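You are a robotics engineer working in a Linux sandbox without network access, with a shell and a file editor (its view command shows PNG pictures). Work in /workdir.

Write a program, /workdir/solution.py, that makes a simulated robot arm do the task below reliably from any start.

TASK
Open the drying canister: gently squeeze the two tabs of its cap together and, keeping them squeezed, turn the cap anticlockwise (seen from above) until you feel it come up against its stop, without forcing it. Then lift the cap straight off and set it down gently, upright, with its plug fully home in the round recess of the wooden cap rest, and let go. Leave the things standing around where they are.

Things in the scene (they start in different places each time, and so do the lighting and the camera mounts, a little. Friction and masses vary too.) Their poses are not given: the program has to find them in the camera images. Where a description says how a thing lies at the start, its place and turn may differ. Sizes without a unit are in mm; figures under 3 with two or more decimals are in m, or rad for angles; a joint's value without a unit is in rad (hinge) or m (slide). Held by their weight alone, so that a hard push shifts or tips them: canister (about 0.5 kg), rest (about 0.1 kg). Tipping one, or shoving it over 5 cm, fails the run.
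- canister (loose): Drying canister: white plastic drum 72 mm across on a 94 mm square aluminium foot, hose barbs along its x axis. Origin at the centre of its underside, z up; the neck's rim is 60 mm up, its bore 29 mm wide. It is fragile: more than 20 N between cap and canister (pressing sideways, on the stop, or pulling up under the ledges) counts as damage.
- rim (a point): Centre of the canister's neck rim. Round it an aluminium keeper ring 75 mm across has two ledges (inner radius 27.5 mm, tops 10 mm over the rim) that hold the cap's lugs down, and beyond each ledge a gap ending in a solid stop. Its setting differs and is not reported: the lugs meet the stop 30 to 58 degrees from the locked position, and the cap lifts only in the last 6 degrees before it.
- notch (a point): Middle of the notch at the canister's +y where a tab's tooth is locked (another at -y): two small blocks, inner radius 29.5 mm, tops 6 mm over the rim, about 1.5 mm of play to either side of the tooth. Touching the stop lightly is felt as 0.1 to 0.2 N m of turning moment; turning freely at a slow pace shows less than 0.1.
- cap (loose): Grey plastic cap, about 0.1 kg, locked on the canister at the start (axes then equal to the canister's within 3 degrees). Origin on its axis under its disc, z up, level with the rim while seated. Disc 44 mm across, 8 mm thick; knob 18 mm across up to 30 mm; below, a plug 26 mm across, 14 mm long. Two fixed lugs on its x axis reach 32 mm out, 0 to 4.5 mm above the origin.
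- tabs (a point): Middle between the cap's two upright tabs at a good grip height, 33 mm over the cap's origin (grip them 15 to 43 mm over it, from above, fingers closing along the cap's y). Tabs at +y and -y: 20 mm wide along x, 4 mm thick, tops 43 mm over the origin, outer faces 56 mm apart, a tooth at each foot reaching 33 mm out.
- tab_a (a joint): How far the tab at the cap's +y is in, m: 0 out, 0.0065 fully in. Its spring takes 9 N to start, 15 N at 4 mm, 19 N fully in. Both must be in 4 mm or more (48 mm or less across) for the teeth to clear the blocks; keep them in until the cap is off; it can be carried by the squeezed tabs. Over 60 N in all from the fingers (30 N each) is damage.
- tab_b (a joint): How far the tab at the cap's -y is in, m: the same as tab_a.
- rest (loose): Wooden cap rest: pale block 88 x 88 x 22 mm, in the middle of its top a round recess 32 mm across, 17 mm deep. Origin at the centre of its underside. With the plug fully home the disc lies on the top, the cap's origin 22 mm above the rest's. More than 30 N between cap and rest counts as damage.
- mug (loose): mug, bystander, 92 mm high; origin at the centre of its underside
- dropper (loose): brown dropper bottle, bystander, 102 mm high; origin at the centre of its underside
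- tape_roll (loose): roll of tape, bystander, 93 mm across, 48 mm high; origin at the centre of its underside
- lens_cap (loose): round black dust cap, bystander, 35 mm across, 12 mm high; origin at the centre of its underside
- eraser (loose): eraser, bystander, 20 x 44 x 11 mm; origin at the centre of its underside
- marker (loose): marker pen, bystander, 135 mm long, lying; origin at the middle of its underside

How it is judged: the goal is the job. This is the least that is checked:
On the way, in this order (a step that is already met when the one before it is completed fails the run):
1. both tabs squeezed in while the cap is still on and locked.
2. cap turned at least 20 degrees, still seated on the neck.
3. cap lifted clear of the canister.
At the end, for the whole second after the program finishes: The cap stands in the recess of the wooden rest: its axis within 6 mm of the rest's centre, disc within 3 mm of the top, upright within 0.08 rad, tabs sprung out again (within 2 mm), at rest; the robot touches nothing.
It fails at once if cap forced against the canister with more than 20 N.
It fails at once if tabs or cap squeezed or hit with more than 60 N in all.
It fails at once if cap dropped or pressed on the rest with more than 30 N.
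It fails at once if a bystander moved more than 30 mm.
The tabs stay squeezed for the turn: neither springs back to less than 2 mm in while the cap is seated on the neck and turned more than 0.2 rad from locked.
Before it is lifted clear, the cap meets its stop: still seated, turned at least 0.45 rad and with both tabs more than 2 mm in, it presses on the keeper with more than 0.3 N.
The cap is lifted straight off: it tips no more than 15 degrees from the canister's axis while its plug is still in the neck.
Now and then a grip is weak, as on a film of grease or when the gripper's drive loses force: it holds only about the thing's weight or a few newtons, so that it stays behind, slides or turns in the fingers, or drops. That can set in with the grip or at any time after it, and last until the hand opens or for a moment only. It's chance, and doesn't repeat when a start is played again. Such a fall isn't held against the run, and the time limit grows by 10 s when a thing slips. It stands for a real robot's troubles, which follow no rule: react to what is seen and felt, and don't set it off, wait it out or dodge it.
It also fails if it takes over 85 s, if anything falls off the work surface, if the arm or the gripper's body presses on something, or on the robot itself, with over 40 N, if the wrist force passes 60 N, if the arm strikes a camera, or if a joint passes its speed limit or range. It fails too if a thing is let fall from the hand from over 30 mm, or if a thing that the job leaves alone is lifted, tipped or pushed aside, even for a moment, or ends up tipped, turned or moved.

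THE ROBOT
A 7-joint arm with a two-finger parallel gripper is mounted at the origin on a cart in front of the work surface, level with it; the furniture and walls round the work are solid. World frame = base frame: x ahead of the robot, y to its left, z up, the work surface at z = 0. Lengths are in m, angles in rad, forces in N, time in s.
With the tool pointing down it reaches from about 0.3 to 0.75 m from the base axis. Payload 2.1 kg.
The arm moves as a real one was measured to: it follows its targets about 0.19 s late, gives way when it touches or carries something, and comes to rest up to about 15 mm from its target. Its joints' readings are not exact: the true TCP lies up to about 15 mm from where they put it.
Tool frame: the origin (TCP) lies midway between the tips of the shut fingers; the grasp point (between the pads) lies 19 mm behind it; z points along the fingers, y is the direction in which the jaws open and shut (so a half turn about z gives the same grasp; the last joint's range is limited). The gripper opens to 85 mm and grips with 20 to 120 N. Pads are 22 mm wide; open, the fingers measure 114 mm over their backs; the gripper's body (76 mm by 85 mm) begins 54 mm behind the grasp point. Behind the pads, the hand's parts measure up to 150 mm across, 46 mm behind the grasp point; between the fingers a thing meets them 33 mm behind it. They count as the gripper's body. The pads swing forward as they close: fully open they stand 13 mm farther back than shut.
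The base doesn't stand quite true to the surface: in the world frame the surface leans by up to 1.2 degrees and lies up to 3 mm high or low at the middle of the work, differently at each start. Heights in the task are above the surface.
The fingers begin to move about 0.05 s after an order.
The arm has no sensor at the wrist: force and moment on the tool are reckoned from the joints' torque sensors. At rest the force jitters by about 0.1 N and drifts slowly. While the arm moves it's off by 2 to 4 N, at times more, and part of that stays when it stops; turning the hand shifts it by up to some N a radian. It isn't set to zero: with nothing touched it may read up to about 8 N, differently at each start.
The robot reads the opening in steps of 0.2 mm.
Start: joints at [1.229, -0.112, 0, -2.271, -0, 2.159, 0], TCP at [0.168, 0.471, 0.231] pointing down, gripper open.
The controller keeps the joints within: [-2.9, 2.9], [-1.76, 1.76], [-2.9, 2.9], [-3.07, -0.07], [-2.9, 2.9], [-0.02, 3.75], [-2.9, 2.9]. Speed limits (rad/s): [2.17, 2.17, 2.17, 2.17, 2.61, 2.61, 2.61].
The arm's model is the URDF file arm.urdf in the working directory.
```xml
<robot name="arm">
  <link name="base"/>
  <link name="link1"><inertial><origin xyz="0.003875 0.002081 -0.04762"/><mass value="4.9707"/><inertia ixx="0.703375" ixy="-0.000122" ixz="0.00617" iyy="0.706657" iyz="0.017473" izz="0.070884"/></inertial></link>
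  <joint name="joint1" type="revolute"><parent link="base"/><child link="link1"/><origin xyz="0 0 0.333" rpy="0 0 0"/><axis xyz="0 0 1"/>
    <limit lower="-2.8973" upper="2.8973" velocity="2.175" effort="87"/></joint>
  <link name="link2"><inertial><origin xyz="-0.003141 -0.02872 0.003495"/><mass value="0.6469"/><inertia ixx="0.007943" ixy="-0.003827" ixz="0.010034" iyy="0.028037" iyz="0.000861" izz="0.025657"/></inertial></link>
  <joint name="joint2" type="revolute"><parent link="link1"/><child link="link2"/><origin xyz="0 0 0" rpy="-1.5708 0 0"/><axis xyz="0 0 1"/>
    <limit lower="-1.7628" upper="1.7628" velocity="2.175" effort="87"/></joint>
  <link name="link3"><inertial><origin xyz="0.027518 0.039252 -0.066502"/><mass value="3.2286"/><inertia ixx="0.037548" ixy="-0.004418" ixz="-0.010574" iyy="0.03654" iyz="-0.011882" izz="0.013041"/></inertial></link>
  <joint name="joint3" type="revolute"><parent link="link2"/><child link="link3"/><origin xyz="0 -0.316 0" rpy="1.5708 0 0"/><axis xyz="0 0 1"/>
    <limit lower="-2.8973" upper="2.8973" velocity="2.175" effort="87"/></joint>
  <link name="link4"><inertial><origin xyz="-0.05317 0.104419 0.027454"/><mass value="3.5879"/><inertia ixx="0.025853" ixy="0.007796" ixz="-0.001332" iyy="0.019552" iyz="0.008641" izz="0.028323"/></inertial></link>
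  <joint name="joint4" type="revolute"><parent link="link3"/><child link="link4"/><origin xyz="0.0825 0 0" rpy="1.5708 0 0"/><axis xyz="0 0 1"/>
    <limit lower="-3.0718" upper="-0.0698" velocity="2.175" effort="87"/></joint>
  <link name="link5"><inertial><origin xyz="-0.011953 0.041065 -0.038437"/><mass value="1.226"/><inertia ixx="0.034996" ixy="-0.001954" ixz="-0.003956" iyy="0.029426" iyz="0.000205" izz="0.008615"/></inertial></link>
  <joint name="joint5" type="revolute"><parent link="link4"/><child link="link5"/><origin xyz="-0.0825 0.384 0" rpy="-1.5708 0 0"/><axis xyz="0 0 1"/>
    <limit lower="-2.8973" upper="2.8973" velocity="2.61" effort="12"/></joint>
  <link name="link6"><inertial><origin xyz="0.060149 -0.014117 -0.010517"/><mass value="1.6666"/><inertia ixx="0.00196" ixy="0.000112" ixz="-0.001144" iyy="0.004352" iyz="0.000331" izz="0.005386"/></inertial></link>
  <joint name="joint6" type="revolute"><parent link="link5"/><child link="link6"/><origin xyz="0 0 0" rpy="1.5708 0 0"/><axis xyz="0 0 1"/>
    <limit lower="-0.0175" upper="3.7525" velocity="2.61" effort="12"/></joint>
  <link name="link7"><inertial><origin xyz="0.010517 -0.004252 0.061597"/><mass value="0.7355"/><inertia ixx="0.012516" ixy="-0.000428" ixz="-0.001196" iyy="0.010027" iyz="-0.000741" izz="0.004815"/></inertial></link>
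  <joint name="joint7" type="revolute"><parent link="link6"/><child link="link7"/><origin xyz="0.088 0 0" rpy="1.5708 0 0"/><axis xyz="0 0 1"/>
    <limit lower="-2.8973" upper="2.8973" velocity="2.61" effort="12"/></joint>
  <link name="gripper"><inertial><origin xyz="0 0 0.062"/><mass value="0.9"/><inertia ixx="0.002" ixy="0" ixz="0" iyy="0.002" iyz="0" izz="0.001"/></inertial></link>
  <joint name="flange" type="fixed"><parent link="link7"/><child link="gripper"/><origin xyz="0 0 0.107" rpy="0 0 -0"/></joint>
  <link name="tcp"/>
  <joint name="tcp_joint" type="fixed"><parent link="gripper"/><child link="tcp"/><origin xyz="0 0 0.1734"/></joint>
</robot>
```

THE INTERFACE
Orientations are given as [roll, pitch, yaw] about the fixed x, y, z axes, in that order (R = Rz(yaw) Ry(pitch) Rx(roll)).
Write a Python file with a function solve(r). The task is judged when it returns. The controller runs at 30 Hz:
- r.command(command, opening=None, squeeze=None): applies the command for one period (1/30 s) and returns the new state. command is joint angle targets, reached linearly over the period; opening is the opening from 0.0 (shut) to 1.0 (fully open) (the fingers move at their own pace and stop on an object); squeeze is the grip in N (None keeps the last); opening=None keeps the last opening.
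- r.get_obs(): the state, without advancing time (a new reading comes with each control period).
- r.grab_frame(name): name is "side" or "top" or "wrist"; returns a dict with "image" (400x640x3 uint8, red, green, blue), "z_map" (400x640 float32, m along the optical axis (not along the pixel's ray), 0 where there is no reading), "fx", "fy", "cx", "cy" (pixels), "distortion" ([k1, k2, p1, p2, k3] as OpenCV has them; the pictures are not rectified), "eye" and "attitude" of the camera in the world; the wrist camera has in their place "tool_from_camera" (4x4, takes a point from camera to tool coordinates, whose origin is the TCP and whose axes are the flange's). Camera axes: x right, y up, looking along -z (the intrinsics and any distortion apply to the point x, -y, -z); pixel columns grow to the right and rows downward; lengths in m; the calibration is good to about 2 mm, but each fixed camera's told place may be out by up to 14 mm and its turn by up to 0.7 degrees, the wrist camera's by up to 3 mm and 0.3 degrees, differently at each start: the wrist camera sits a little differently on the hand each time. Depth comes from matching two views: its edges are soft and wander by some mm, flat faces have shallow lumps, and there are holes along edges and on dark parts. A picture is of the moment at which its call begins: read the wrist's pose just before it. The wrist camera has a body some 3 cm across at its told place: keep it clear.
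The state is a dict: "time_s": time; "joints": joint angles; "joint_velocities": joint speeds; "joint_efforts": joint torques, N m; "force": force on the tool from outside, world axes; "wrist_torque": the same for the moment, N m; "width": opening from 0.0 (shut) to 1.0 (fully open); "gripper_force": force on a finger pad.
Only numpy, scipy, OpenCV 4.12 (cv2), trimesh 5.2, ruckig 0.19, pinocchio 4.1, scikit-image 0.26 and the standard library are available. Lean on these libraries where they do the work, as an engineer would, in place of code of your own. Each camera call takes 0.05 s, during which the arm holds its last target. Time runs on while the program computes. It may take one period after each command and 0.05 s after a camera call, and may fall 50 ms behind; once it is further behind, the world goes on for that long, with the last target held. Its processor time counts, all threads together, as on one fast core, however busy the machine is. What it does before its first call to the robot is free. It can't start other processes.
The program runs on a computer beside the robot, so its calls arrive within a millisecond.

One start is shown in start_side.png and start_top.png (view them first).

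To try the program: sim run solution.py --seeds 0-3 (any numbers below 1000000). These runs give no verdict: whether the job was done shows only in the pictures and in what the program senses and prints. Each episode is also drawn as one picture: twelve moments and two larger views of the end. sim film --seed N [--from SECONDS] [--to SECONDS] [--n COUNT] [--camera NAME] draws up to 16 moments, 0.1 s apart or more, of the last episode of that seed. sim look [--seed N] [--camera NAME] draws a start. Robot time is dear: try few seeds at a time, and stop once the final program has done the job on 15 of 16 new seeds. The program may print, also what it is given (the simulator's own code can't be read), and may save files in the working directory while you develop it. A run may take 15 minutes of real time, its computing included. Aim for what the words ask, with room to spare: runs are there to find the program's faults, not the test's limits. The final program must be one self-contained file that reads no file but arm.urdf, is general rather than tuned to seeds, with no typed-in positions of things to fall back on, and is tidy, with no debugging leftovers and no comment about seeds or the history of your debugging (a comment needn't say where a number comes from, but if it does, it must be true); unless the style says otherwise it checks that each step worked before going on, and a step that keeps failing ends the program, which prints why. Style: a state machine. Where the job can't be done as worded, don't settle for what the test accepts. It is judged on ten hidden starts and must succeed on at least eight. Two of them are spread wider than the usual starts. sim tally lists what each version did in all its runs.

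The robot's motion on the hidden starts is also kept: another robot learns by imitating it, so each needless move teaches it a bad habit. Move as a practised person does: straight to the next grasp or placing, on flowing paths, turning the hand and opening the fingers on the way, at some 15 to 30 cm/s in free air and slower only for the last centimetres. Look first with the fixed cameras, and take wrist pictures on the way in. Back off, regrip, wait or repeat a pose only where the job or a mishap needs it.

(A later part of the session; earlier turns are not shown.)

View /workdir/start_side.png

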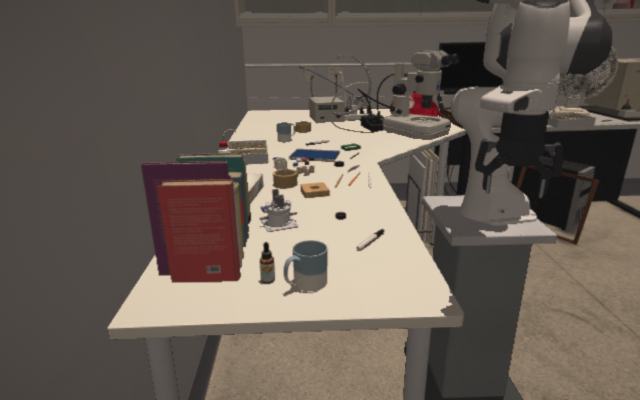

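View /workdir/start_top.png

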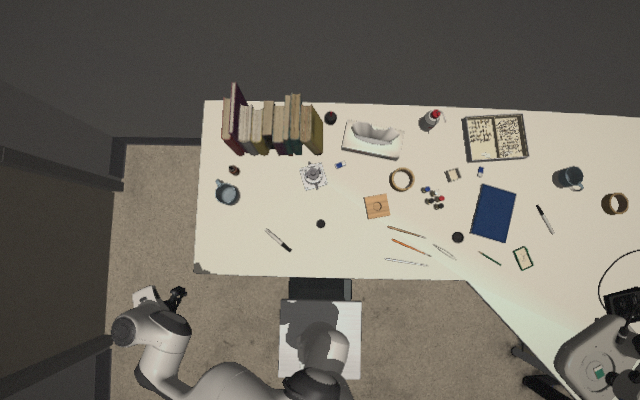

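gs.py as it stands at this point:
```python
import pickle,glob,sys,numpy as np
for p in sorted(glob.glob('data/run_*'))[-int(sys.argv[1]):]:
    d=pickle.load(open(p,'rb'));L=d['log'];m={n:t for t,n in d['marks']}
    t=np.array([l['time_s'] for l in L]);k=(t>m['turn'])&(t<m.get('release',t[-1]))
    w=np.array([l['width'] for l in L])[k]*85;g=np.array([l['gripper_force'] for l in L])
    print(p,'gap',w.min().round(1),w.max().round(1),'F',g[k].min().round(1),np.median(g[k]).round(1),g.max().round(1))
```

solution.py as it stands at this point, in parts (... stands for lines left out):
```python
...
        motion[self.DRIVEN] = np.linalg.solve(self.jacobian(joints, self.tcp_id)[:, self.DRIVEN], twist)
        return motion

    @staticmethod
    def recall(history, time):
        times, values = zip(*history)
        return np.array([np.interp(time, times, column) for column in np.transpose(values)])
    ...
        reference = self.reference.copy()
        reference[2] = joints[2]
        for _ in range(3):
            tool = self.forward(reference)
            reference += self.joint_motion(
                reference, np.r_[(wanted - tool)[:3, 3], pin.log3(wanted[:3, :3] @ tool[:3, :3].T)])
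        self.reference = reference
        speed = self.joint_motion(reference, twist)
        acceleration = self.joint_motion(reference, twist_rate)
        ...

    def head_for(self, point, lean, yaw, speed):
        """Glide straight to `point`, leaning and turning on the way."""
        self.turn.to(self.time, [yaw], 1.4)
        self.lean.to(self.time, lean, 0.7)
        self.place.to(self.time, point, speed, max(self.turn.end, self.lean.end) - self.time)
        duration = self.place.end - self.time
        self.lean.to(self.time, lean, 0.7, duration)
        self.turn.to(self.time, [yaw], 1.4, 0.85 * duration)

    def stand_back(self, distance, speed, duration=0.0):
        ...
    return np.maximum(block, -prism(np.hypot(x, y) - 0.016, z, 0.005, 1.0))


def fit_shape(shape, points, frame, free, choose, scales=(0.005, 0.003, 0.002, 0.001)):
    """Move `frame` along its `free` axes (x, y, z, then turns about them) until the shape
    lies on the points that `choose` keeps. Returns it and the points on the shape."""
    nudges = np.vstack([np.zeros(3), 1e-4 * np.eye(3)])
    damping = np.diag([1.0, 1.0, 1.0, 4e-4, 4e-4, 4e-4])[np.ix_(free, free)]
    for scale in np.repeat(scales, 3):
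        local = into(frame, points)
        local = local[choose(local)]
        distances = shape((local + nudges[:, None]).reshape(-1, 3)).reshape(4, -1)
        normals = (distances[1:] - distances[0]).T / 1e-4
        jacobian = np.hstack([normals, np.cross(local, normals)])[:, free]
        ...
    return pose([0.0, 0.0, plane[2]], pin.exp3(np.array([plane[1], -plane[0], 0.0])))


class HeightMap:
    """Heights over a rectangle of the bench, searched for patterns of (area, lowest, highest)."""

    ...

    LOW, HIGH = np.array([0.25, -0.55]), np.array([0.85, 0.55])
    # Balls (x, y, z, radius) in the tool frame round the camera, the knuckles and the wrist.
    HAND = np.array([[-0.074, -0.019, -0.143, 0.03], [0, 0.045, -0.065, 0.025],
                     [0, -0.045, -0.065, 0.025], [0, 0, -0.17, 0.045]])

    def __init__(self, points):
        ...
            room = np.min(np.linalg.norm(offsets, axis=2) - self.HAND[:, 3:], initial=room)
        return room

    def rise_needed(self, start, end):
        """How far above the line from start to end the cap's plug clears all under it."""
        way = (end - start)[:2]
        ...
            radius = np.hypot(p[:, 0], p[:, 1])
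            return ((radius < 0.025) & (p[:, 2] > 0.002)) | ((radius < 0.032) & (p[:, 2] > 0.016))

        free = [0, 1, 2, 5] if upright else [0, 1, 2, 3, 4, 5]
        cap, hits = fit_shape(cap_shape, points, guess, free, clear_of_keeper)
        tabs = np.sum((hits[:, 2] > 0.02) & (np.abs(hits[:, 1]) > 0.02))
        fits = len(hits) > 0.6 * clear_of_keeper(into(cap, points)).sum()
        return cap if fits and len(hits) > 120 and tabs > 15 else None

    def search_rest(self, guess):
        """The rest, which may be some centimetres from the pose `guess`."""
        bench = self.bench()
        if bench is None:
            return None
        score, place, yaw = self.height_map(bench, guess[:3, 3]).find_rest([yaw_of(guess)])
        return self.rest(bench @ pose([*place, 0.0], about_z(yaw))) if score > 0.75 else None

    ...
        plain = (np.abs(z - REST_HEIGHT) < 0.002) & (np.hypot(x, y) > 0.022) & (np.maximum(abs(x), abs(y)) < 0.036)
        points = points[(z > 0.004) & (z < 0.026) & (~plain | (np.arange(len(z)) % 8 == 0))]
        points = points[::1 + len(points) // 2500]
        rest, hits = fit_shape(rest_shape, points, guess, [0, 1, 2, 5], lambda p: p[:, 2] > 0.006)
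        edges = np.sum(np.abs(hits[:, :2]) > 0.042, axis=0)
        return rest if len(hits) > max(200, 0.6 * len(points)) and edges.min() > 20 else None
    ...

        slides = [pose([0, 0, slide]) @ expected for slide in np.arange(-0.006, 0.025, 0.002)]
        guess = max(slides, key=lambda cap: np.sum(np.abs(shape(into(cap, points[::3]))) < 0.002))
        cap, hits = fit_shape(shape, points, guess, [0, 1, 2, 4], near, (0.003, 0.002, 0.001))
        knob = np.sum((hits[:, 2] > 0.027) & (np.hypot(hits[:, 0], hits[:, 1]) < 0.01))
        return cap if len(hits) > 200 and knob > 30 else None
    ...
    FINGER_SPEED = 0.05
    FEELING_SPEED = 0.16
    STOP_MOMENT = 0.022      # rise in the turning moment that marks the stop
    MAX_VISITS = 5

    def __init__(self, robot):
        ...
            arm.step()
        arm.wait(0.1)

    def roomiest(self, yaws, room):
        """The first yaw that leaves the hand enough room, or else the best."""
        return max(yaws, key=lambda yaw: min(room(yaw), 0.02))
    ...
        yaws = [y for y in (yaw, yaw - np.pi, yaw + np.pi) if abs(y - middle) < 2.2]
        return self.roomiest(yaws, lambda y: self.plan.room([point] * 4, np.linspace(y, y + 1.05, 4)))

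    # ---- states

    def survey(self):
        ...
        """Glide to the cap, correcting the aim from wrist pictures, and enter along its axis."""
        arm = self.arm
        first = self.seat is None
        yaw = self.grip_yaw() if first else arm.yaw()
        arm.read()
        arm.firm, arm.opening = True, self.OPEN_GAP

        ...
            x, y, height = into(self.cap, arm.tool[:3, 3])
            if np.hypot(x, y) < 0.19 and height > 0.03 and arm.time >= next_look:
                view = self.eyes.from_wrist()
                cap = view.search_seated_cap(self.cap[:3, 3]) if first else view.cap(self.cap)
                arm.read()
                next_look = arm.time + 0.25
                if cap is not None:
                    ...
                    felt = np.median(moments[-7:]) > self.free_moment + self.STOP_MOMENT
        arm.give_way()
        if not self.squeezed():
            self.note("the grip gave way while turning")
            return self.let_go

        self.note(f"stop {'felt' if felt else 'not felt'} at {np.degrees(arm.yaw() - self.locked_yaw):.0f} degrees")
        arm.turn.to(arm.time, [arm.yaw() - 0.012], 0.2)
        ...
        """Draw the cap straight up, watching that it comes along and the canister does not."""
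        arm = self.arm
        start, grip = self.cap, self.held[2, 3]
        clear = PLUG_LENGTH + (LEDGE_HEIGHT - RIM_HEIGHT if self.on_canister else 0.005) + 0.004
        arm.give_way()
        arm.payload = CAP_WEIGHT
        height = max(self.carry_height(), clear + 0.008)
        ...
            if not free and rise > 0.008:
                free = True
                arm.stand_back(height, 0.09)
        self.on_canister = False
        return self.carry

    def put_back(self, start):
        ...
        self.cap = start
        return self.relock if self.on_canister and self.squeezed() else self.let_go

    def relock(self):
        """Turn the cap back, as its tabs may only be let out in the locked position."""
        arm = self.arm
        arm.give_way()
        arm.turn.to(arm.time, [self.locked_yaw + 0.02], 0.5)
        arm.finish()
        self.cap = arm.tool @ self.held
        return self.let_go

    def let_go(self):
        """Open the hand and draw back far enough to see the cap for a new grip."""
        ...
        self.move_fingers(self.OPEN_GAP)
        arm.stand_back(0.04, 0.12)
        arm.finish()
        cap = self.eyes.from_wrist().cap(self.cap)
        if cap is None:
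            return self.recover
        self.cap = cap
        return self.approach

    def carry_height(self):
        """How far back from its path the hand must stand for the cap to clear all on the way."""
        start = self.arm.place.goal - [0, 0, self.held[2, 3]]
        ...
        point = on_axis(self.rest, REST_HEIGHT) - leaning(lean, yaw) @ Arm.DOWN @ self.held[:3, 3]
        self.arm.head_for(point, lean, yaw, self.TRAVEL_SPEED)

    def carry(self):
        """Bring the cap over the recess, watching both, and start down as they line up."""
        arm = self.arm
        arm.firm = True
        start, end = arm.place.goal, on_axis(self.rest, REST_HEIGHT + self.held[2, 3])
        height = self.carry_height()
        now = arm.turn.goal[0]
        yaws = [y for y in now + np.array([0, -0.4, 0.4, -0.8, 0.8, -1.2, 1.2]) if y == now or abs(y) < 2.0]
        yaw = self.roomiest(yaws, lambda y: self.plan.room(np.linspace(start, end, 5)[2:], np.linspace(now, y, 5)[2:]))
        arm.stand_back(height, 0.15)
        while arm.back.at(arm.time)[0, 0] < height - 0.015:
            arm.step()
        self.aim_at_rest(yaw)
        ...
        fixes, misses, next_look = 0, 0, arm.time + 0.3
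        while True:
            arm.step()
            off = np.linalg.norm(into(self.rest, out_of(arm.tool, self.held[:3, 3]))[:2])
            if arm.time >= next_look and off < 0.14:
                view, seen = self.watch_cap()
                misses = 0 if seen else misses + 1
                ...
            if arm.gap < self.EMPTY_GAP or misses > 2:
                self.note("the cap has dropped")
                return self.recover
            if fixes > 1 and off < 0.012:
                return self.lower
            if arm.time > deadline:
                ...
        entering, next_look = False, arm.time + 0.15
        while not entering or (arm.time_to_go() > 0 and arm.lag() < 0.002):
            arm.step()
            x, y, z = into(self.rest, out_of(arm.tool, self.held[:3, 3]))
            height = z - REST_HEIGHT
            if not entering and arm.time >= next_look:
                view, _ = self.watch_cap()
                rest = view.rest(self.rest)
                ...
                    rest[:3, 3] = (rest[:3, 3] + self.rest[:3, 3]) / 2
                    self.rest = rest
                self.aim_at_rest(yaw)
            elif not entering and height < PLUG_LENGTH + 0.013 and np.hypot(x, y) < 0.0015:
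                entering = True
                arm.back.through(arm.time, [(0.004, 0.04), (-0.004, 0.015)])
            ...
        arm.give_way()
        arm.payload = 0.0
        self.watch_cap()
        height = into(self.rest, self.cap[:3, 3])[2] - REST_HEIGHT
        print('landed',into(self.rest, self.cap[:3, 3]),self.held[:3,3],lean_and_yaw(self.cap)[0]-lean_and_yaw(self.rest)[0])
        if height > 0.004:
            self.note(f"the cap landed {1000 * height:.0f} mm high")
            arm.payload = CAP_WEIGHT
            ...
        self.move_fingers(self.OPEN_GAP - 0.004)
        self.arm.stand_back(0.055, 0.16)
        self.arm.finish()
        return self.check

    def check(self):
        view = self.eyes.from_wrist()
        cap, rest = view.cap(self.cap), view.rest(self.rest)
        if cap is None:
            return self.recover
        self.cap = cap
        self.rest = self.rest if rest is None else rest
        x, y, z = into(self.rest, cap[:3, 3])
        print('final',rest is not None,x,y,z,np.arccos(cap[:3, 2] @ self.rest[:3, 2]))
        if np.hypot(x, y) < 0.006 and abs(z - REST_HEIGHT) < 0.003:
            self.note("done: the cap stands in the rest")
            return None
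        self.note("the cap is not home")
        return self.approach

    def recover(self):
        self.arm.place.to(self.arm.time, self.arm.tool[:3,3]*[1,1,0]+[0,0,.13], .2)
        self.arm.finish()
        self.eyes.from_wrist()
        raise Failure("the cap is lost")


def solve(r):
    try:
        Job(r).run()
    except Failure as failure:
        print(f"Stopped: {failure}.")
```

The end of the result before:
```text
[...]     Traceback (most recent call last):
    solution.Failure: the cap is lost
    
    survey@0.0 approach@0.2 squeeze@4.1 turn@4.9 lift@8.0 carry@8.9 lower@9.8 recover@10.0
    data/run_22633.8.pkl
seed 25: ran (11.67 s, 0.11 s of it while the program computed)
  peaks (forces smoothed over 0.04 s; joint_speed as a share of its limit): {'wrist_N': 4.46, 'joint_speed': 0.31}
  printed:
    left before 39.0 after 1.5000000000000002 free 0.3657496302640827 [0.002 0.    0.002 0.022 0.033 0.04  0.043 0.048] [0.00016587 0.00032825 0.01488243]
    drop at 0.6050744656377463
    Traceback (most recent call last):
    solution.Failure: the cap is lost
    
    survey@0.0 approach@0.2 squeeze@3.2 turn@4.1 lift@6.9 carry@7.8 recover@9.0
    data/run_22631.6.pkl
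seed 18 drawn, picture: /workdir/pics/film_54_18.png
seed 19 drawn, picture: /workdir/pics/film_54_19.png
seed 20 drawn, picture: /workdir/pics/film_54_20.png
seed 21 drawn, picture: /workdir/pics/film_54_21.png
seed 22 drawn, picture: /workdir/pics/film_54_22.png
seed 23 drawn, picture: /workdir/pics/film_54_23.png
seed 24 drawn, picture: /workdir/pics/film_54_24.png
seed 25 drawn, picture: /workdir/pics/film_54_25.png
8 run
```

```bash
cd /workdir; python - <<'E'
import cv2,numpy as np
a=[cv2.imread(f'pics/film_54_{i}.png')[675:,:600] for i in range(18,26)]
a.append(a[0]*0)
cv2.imwrite('m.png',np.vstack([np.hstack(a[i:i+3]) for i in (0,3,6)]))
E
python gs.py 8
```

View /workdir/m.png

```text
data/run_22606.7.pkl gap 34.1 61.3 F 0.0 20.9 21.2
data/run_22607.1.pkl gap 34.1 61.3 F 0.0 20.7 21.1
data/run_22612.1.pkl gap 34.1 61.3 F 0.0 20.7 21.4
data/run_22612.2.pkl gap 34.1 61.3 F 0.0 21.1 21.6
data/run_22626.4.pkl gap 34.1 61.3 F 0.0 20.6 21.3
data/run_22630.3.pkl gap 34.1 61.3 F 0.0 20.8 21.7
data/run_22631.6.pkl gap 34.1 61.3 F 0.0 20.5 21.0
data/run_22633.8.pkl gap 34.1 61.3 F 0.0 20.8 21.4
```

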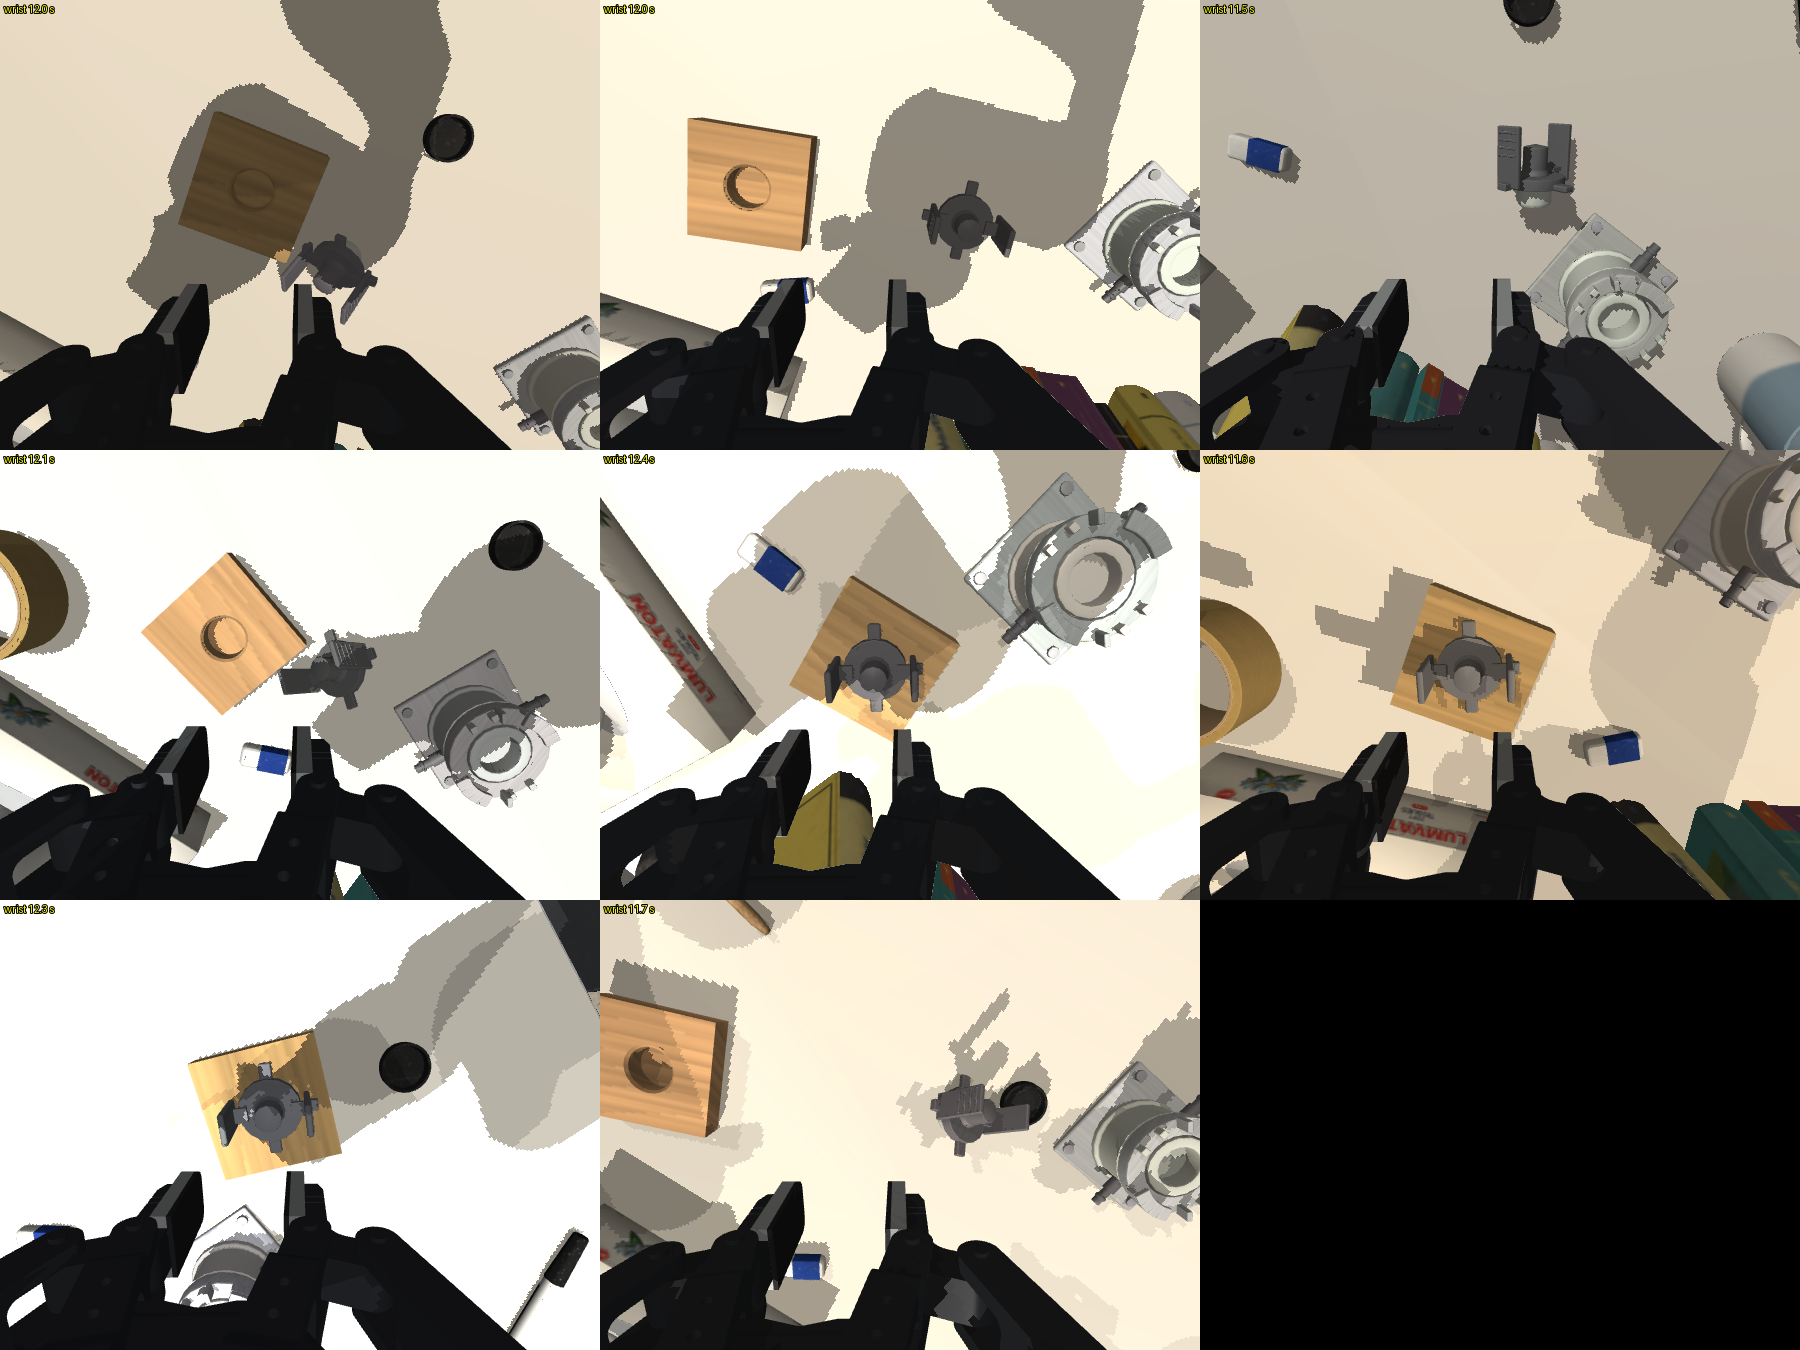

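```bash
cd /workdir; python - <<'E'
def rep(a,b):
    global s
    assert a in s,a
    s=s.replace(a,b)
s=open('part1.py').read()
rep('''    @staticmethod
    def recall''','''    def inverse(self, wanted, joints):
        """One Newton step from `joints` towards the tool pose `wanted`."""
        tool = self.forward(joints)
        return joints + self.joint_motion(
            joints, np.r_[(wanted - tool)[:3, 3], pin.log3(wanted[:3, :3] @ tool[:3, :3].T)])

    def can_reach(self, point, lean, yaw):
        """Whether a glide to this pose stays well inside the joints' ranges."""
        joints = self.reference
        start = np.r_[self.tool[:3, 3], self.lean.goal, self.turn.goal]
        for x in np.linspace(start, np.r_[point, lean, yaw], 20):
            previous, joints = joints, self.inverse(pose(x[:3], leaning(x[3:5], x[5]) @ self.DOWN), joints)
            spare = np.minimum(joints - self.model.lowerPositionLimit, self.model.upperPositionLimit - joints)
            if spare.min() < 0.1 or np.abs(joints - previous).max() > 0.4:
                return False
        return True

    @staticmethod
    def recall''')
rep('''            tool = self.forward(reference)
            reference += self.joint_motion(
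                reference, np.r_[(wanted - tool)[:3, 3], pin.log3(wanted[:3, :3] @ tool[:3, :3].T)])
''','''            reference = self.inverse(wanted, reference)
''')
rep("self.lean.to(self.time, lean, 0.7)","self.lean.to(self.time, lean, 0.6)")
rep("self.lean.to(self.time, lean, 0.7, duration)","self.lean.to(self.time, lean, 0.6, duration)")
rep("self.turn.to(self.time, [yaw], 1.4)","self.turn.to(self.time, [yaw], 1.2)")
rep("self.turn.to(self.time, [yaw], 1.4, ","self.turn.to(self.time, [yaw], 1.2, ")
open('part1.py','w').write(s)

s=open('part2.py').read()
rep('''[0, 0.045, -0.065, 0.025],
                     [0, -0.045, -0.065, 0.025]''','''[0, 0.048, -0.07, 0.02],
                     [0, -0.048, -0.07, 0.02]''')
a=s.index('    def room(');b=s.index('    def rise_needed')
s=s[:a]+'''    def room(self, points, lean, yaws):
        """The least space round the hand with its tip at these points and yaws."""
        room = 1.0
        for point, yaw in zip(points, yaws):
            balls = out_of(pose(point, leaning(lean, yaw) @ Arm.DOWN), self.HAND[:, :3])
            offsets = balls[:, None] - self.obstacles[::3]
            offsets[..., 2] = np.maximum(offsets[..., 2], 0)
            distances = np.minimum(np.linalg.norm(offsets, axis=2).min(axis=1), into(self.rest, balls)[:, 2])
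            room = min(room, np.min(distances - self.HAND[:, 3]))
        return room

'''+s[b:]
rep("find_rest([yaw_of(guess)])","find_rest(yaw_of(guess) + np.array([0, -0.4, 0.4]))")
rep('''    def search_rest(self''','''    def search_fallen_cap(self, centre, seat, rest):
        """The cap lying any way up to about 60 degrees from upright, somewhere round `centre`."""
        bench = self.bench()
        if bench is None:
            return None
        points = self.around(centre, 0.2, 2)
        x, y, z = into(seat, points).T
        on_canister = (np.hypot(x, y) < 0.043) & (z < 0.013)
        points = into(bench, points[~on_canister & (rest_shape(into(rest, points)) > 0.004)])
        points = points[(points[:, 2] > 0.014) & (points[:, 2] < 0.12)]
        leans = [np.zeros(2)] + [0.8 * np.array([np.cos(a), np.sin(a)]) for a in np.arange(8) * np.pi / 4]
        turns = [leaning(lean, yaw) for lean in leans for yaw in np.arange(4) * np.pi / 4]
        best, best_share = None, 0.55
        for heap in heaps(points):
            if len(heap) < 60 or heap[:, 2].max() < 0.03 or not 0.035 < np.ptp(heap[:, :2], axis=0).max() < 0.11:
                continue
            heap = heap[::1 + len(heap) // 200]
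            for turn in turns:
                guess = pose(np.median(heap, axis=0) - 0.016 * turn[:, 2], turn)
                cap, hits = fit_shape(cap_shape, heap, guess, ALL_AXES, scales=(0.012, 0.006, 0.003, 0.002))
                sides = hits[hits[:, 2] > 0.015, 1]
                if min(np.sum(sides > 0.02), np.sum(sides < -0.02)) > 2 and len(hits) / len(heap) > best_share:
                    best, best_share = cap, len(hits) / len(heap)
        return None if best is None else self.cap(bench @ best)

    def search_rest(self''')
rep("free, choose, scales=","free, choose=None, scales=")
rep("        local = local[choose(local)]\n","        if choose is not None:\n            local = local[choose(local)]\n")
rep("        free = [0, 1, 2, 5] if upright else [0, 1, 2, 3, 4, 5]\n        cap, hits = fit_shape(cap_shape, points, guess, free, clear_of_keeper)","        cap, hits = fit_shape(cap_shape, points, guess, UPRIGHT if upright else ALL_AXES, clear_of_keeper)")
rep("guess, [0, 1, 2, 5], lambda","guess, UPRIGHT, lambda")
rep("guess, [0, 1, 2, 4], near","guess, BETWEEN_PADS, near")
rep('''def fit_shape(shape''','''# The axes along which a fit may move a thing: x, y, z, then turns about them.
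ALL_AXES, UPRIGHT, BETWEEN_PADS = [0, 1, 2, 3, 4, 5], [0, 1, 2, 5], [0, 1, 2, 4]


def fit_shape(shape''')
rep('''its `free` axes (x, y, z, then turns about them) until the shape
    lies on the points that `choose` keeps. Returns it and the points on the shape."""''','''its `free` axes until the shape lies on the points that `choose` keeps.
    Returns the frame and, in it, the points that are on the shape."""''')
rep('''class HeightMap:''','''def heaps(points):
    """Splits points into groups that stand apart as seen from above."""
    if len(points) == 0:
        return []
    cells = tuple(((points[:, :2] - points[:, :2].min(axis=0)) / 0.003).astype(int).T)
    taken = np.zeros([axis.max() + 1 for axis in cells], np.uint8)
    taken[cells] = 1
    count, labels = cv2.connectedComponents(cv2.dilate(taken, np.ones((5, 5), np.uint8)))
    return [points[labels[cells] == label] for label in range(1, count)]


class HeightMap:''')
open('part2.py','w').write(s)

s=open('part3.py').read()
a=s.index('    def roomiest');b=s.index('    # ---- states')
s=s[:a]+'''    def grip_yaw(self, preferred, sweep):
        """Of the ways to hold the cap, one that leaves room and joint range to turn by `sweep`."""
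        point = on_axis(self.cap, self.GRIP_HEIGHT)
        lean, yaw = lean_and_yaw(self.cap)
        yaw = preferred + wrap(yaw - preferred, np.pi)
        rooms = {y: min(self.plan.room([point] * 4, lean, np.linspace(y, y + sweep, 4)), self.ROOM)
                 for y in (yaw, yaw - np.pi, yaw + np.pi)
                 if self.arm.can_reach(point, lean, y) and self.arm.can_reach(point, lean, y + sweep)}
        if not rooms or max(rooms.values()) < -0.01:
            raise Failure("the hand cannot get at the cap")
        return max(rooms, key=rooms.get)

    def carry_height(self):
        """How far back from its path the hand must stand for the cap to clear all on the way."""
        start = self.arm.place.goal - [0, 0, self.held[2, 3]]
        return max(self.plan.rise_needed(start, on_axis(self.rest, REST_HEIGHT)) + 0.013, 0.04)

    def carry_yaw(self):
        """The hand's present yaw, or the nearest that keeps it clear of tall things near the rest."""
        arm = self.arm
        path = np.linspace(arm.place.goal, on_axis(self.rest, REST_HEIGHT + self.held[2, 3]), 4)[2:]
        now, rooms = arm.turn.goal[0], {}
        for yaw in now + np.array([0, -0.4, 0.4, -0.8, 0.8, -1.2, 1.2]):
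            if abs(yaw - np.arctan2(path[-1, 1], path[-1, 0])) < 2.7:
                rooms[yaw] = self.plan.room(path, np.zeros(2), np.linspace(now, yaw, 4)[2:])
                if rooms[yaw] > self.ROOM:
                    return yaw
        return max(rooms, key=rooms.get)

    def aim_at_rest(self, yaw):
        """Head for the place where the held cap stands home in the rest."""
        lean, _ = lean_and_yaw(self.rest)
        point = on_axis(self.rest, REST_HEIGHT) - leaning(lean, yaw) @ Arm.DOWN @ self.held[:3, 3]
        self.arm.head_for(point, lean, yaw, self.TRAVEL_SPEED)

    def from_home(self):
        """The held cap's distance from the recess's axis, and its height over the rest's top."""
        x, y, z = into(self.rest, out_of(self.arm.tool, self.held[:3, 3]))
        return np.hypot(x, y), z - REST_HEIGHT

    def go_on_from(self, cap, view):
        """The state that follows when the open hand sees the cap at this pose."""
        self.cap = cap
        rest = view.rest(self.rest)
        if rest is not None:
            self.rest = rest
        x, y, z = into(self.rest, cap[:3, 3])
        tilt = np.arccos(min(cap[:3, 2] @ self.rest[:3, 2], 1.0))
        print('final',rest is not None,x,y,z,tilt)
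        if np.hypot(x, y) < 0.006 and abs(z - REST_HEIGHT) < 0.003 and tilt < 0.07:
            self.note("done: the cap stands in the rest")
            return None
        if tilt > 1.1:
            raise Failure("the cap lies on its side")
        x, y, z = into(self.seat, cap[:3, 3])
        self.on_canister = np.hypot(x, y) < 0.02 and abs(z) < 0.004 and tilt < 0.1
        if self.on_canister:
            self.seat = pose(cap[:3, 3], self.seat[:3, :3])
            self.cap = pose(cap[:3, 3], leaning(lean_and_yaw(self.seat)[0], yaw_of(cap)))
        return self.approach

'''+s[b:]
a=s.index('    def carry_height(self):',s.index('# ---- states'));b=s.index('    def carry(self)')
s=s[:a]+s[b:]
rep("    MAX_VISITS = 5","    ROOM = 0.015             # wanted between the hand and things standing about\n    MAX_VISITS = 5")
rep('''        yaw = self.grip_yaw() if first else arm.yaw()
''','''        if first:
            yaw = self.grip_yaw(0.0, 1.05)
        else:
            yaw = arm.yaw() if self.on_canister else self.grip_yaw(arm.yaw(), 0.0)
''')
rep("else view.cap(self.cap)\n                arm.read()","else view.cap(self.cap, self.on_canister)\n                arm.read()")
rep('''            self.note("the grip gave way while turning")
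            return self.let_go
''','''            self.note("the grip gave way while turning")
            return self.hold
''')
rep('''    def relock(self):''','''    def hold(self):
        """The tabs are coming out. Keep hold while they are part in; if they are out, grip anew."""
        arm = self.arm
        end = arm.time + 0.5
        while self.SQUEEZED_GAP < arm.gap < TAB_SPAN - 0.004 and arm.time < end:
            arm.step()
        self.cap = arm.tool @ self.held
        return self.turn if self.squeezed() else self.let_go

    def relock(self):''')
rep('''        self.cap = arm.tool @ self.held
        return self.let_go
''','''        self.cap = pose(self.seat[:3, 3], leaning(lean_and_yaw(self.seat)[0], arm.yaw()))
        return self.let_go
''')
rep('''        cap = self.eyes.from_wrist().cap(self.cap)
        if cap is None:
            return self.recover
        self.cap = cap
        return self.approach
''','''        return self.check
''')
rep('''        clear = PLUG_LENGTH + (LEDGE_HEIGHT - RIM_HEIGHT if self.on_canister else 0.005) + 0.004
''','''        clear = PLUG_LENGTH + LEDGE_HEIGHT - RIM_HEIGHT + 0.004
''')
rep('''        self.on_canister = False
        return self.carry''','''        self.on_canister = False
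        return self.carry''')
a=s.index('        start, end = arm.place.goal');b=s.index('        while arm.back.at')
s=s[:a]+'''        height, yaw = self.carry_height(), self.carry_yaw()
        if np.linalg.norm(arm.lean.goal) > 0.2:
            arm.place.to(arm.time, arm.place.goal + [0, 0, 0.03], 0.1)
            arm.finish()
        arm.stand_back(height, 0.15)
'''+s[b:]
rep("            off = np.linalg.norm(into(self.rest, out_of(arm.tool, self.held[:3, 3]))[:2])\n","            off, _ = self.from_home()\n")
rep("if fixes > 1 and off < 0.012:","if fixes > 1 and off < 0.012 and arm.time_to_go() < 0.5:")
rep('''            x, y, z = into(self.rest, out_of(arm.tool, self.held[:3, 3]))
            height = z - REST_HEIGHT
''','''            off, height = self.from_home()
''')
rep("0.013 and np.hypot(x, y) < 0.0015","0.013 and off < 0.0015")
rep("        height = into(self.rest, self.cap[:3, 3])[2] - REST_HEIGHT\n","        _, height = self.from_home()\n")
rep("if height > 0.004:","if height > 0.008:")
a=s.index('    def check(self)');b=s.index('def solve')
s=s[:a]+'''    def check(self):
        """Look at the cap that the hand has just let go of."""
        view = self.eyes.from_wrist()
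        cap = view.cap(self.cap)
        return self.recover if cap is None else self.go_on_from(cap, view)

    def recover(self):
        """Rise and look round for the fallen cap."""
        arm = self.arm
        arm.payload, arm.firm = 0.0, True
        lean, _ = lean_and_yaw(self.rest)
        above = arm.wanted(arm.time)[0][:2, 3]
        for height in (0.15, 0.23):
            arm.head_for(np.r_[above, self.rest[2, 3] + height - 0.07], lean, arm.turn.goal[0], 0.2)
            arm.stand_back(0.07, 0.15, arm.place.end - arm.time)
            arm.wait(0.7 * arm.time_to_go())
            arm.opening = self.OPEN_GAP
            arm.finish()
            view = self.eyes.from_wrist()
            cap = view.search_fallen_cap(np.r_[above, self.rest[2, 3] + 0.03], self.seat, self.rest)
            arm.read()
            if cap is not None:
                return self.go_on_from(cap, view)
        raise Failure("the cap cannot be found again")


'''+s[b:]
open('part3.py','w').write(s)
E
cat part1.py part2.py part3.py > solution.py
cat > t_fall.py <<'E'
from solution import *
import pickle,glob,time,sys
np.set_printoptions(suppress=True,linewidth=200,precision=2)
class R:
    def get_obs(s):return s.o
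    def grab_frame(s,n):return s.f
r=R()
for p in sorted(glob.glob('data/run_226*')):
    d=pickle.load(open(p,'rb'));_,r.o,r.f=d['fr'][0];e=Eyes(Arm(r));e.mount_shift=d['shift'];pl=Survey(e.from_above())
    _,r.o,r.f=d['fr'][4];seat=e.from_wrist().search_seated_cap(pl.cap[:3,3]);pl.anchor(seat)
    _,r.o,r.f=d['fr'][-1];v=e.from_wrist();t=time.time()
    c=v.search_fallen_cap(v.tool[:3,3]*[1,1,0]+[0,0,.03],seat,pl.rest)
    print(p,None if c is None else (into(pl.rest,c[:3,3])*1e3,np.degrees(np.linalg.norm(lean_and_yaw(c)[0])).round()),round(time.time()-t,2))
E
OMP_NUM_THREADS=1 python t_fall.py
```

```text
data/run_22606.7.pkl None 0.12
data/run_22607.1.pkl (array([-63.9 ,  64.92,  15.15]), np.float64(44.0)) 0.18
data/run_22612.1.pkl (array([ -7.46, 163.43,  11.89]), np.float64(2.0)) 0.07
data/run_22612.2.pkl (array([23.33, 84.63, 16.38]), np.float64(42.0)) 0.07
data/run_22626.4.pkl (array([ 4.98, -0.01, 18.31]), np.float64(3.0)) 0.24
data/run_22630.3.pkl (array([-1.56, -0.75, 18.87]), np.float64(2.0)) 0.13
data/run_22631.6.pkl (array([-28.28, 221.82,  15.07]), np.float64(47.0)) 0.06
data/run_22633.8.pkl (array([-6.1 , -1.21, 22.54]), np.float64(2.0)) 0.07
```

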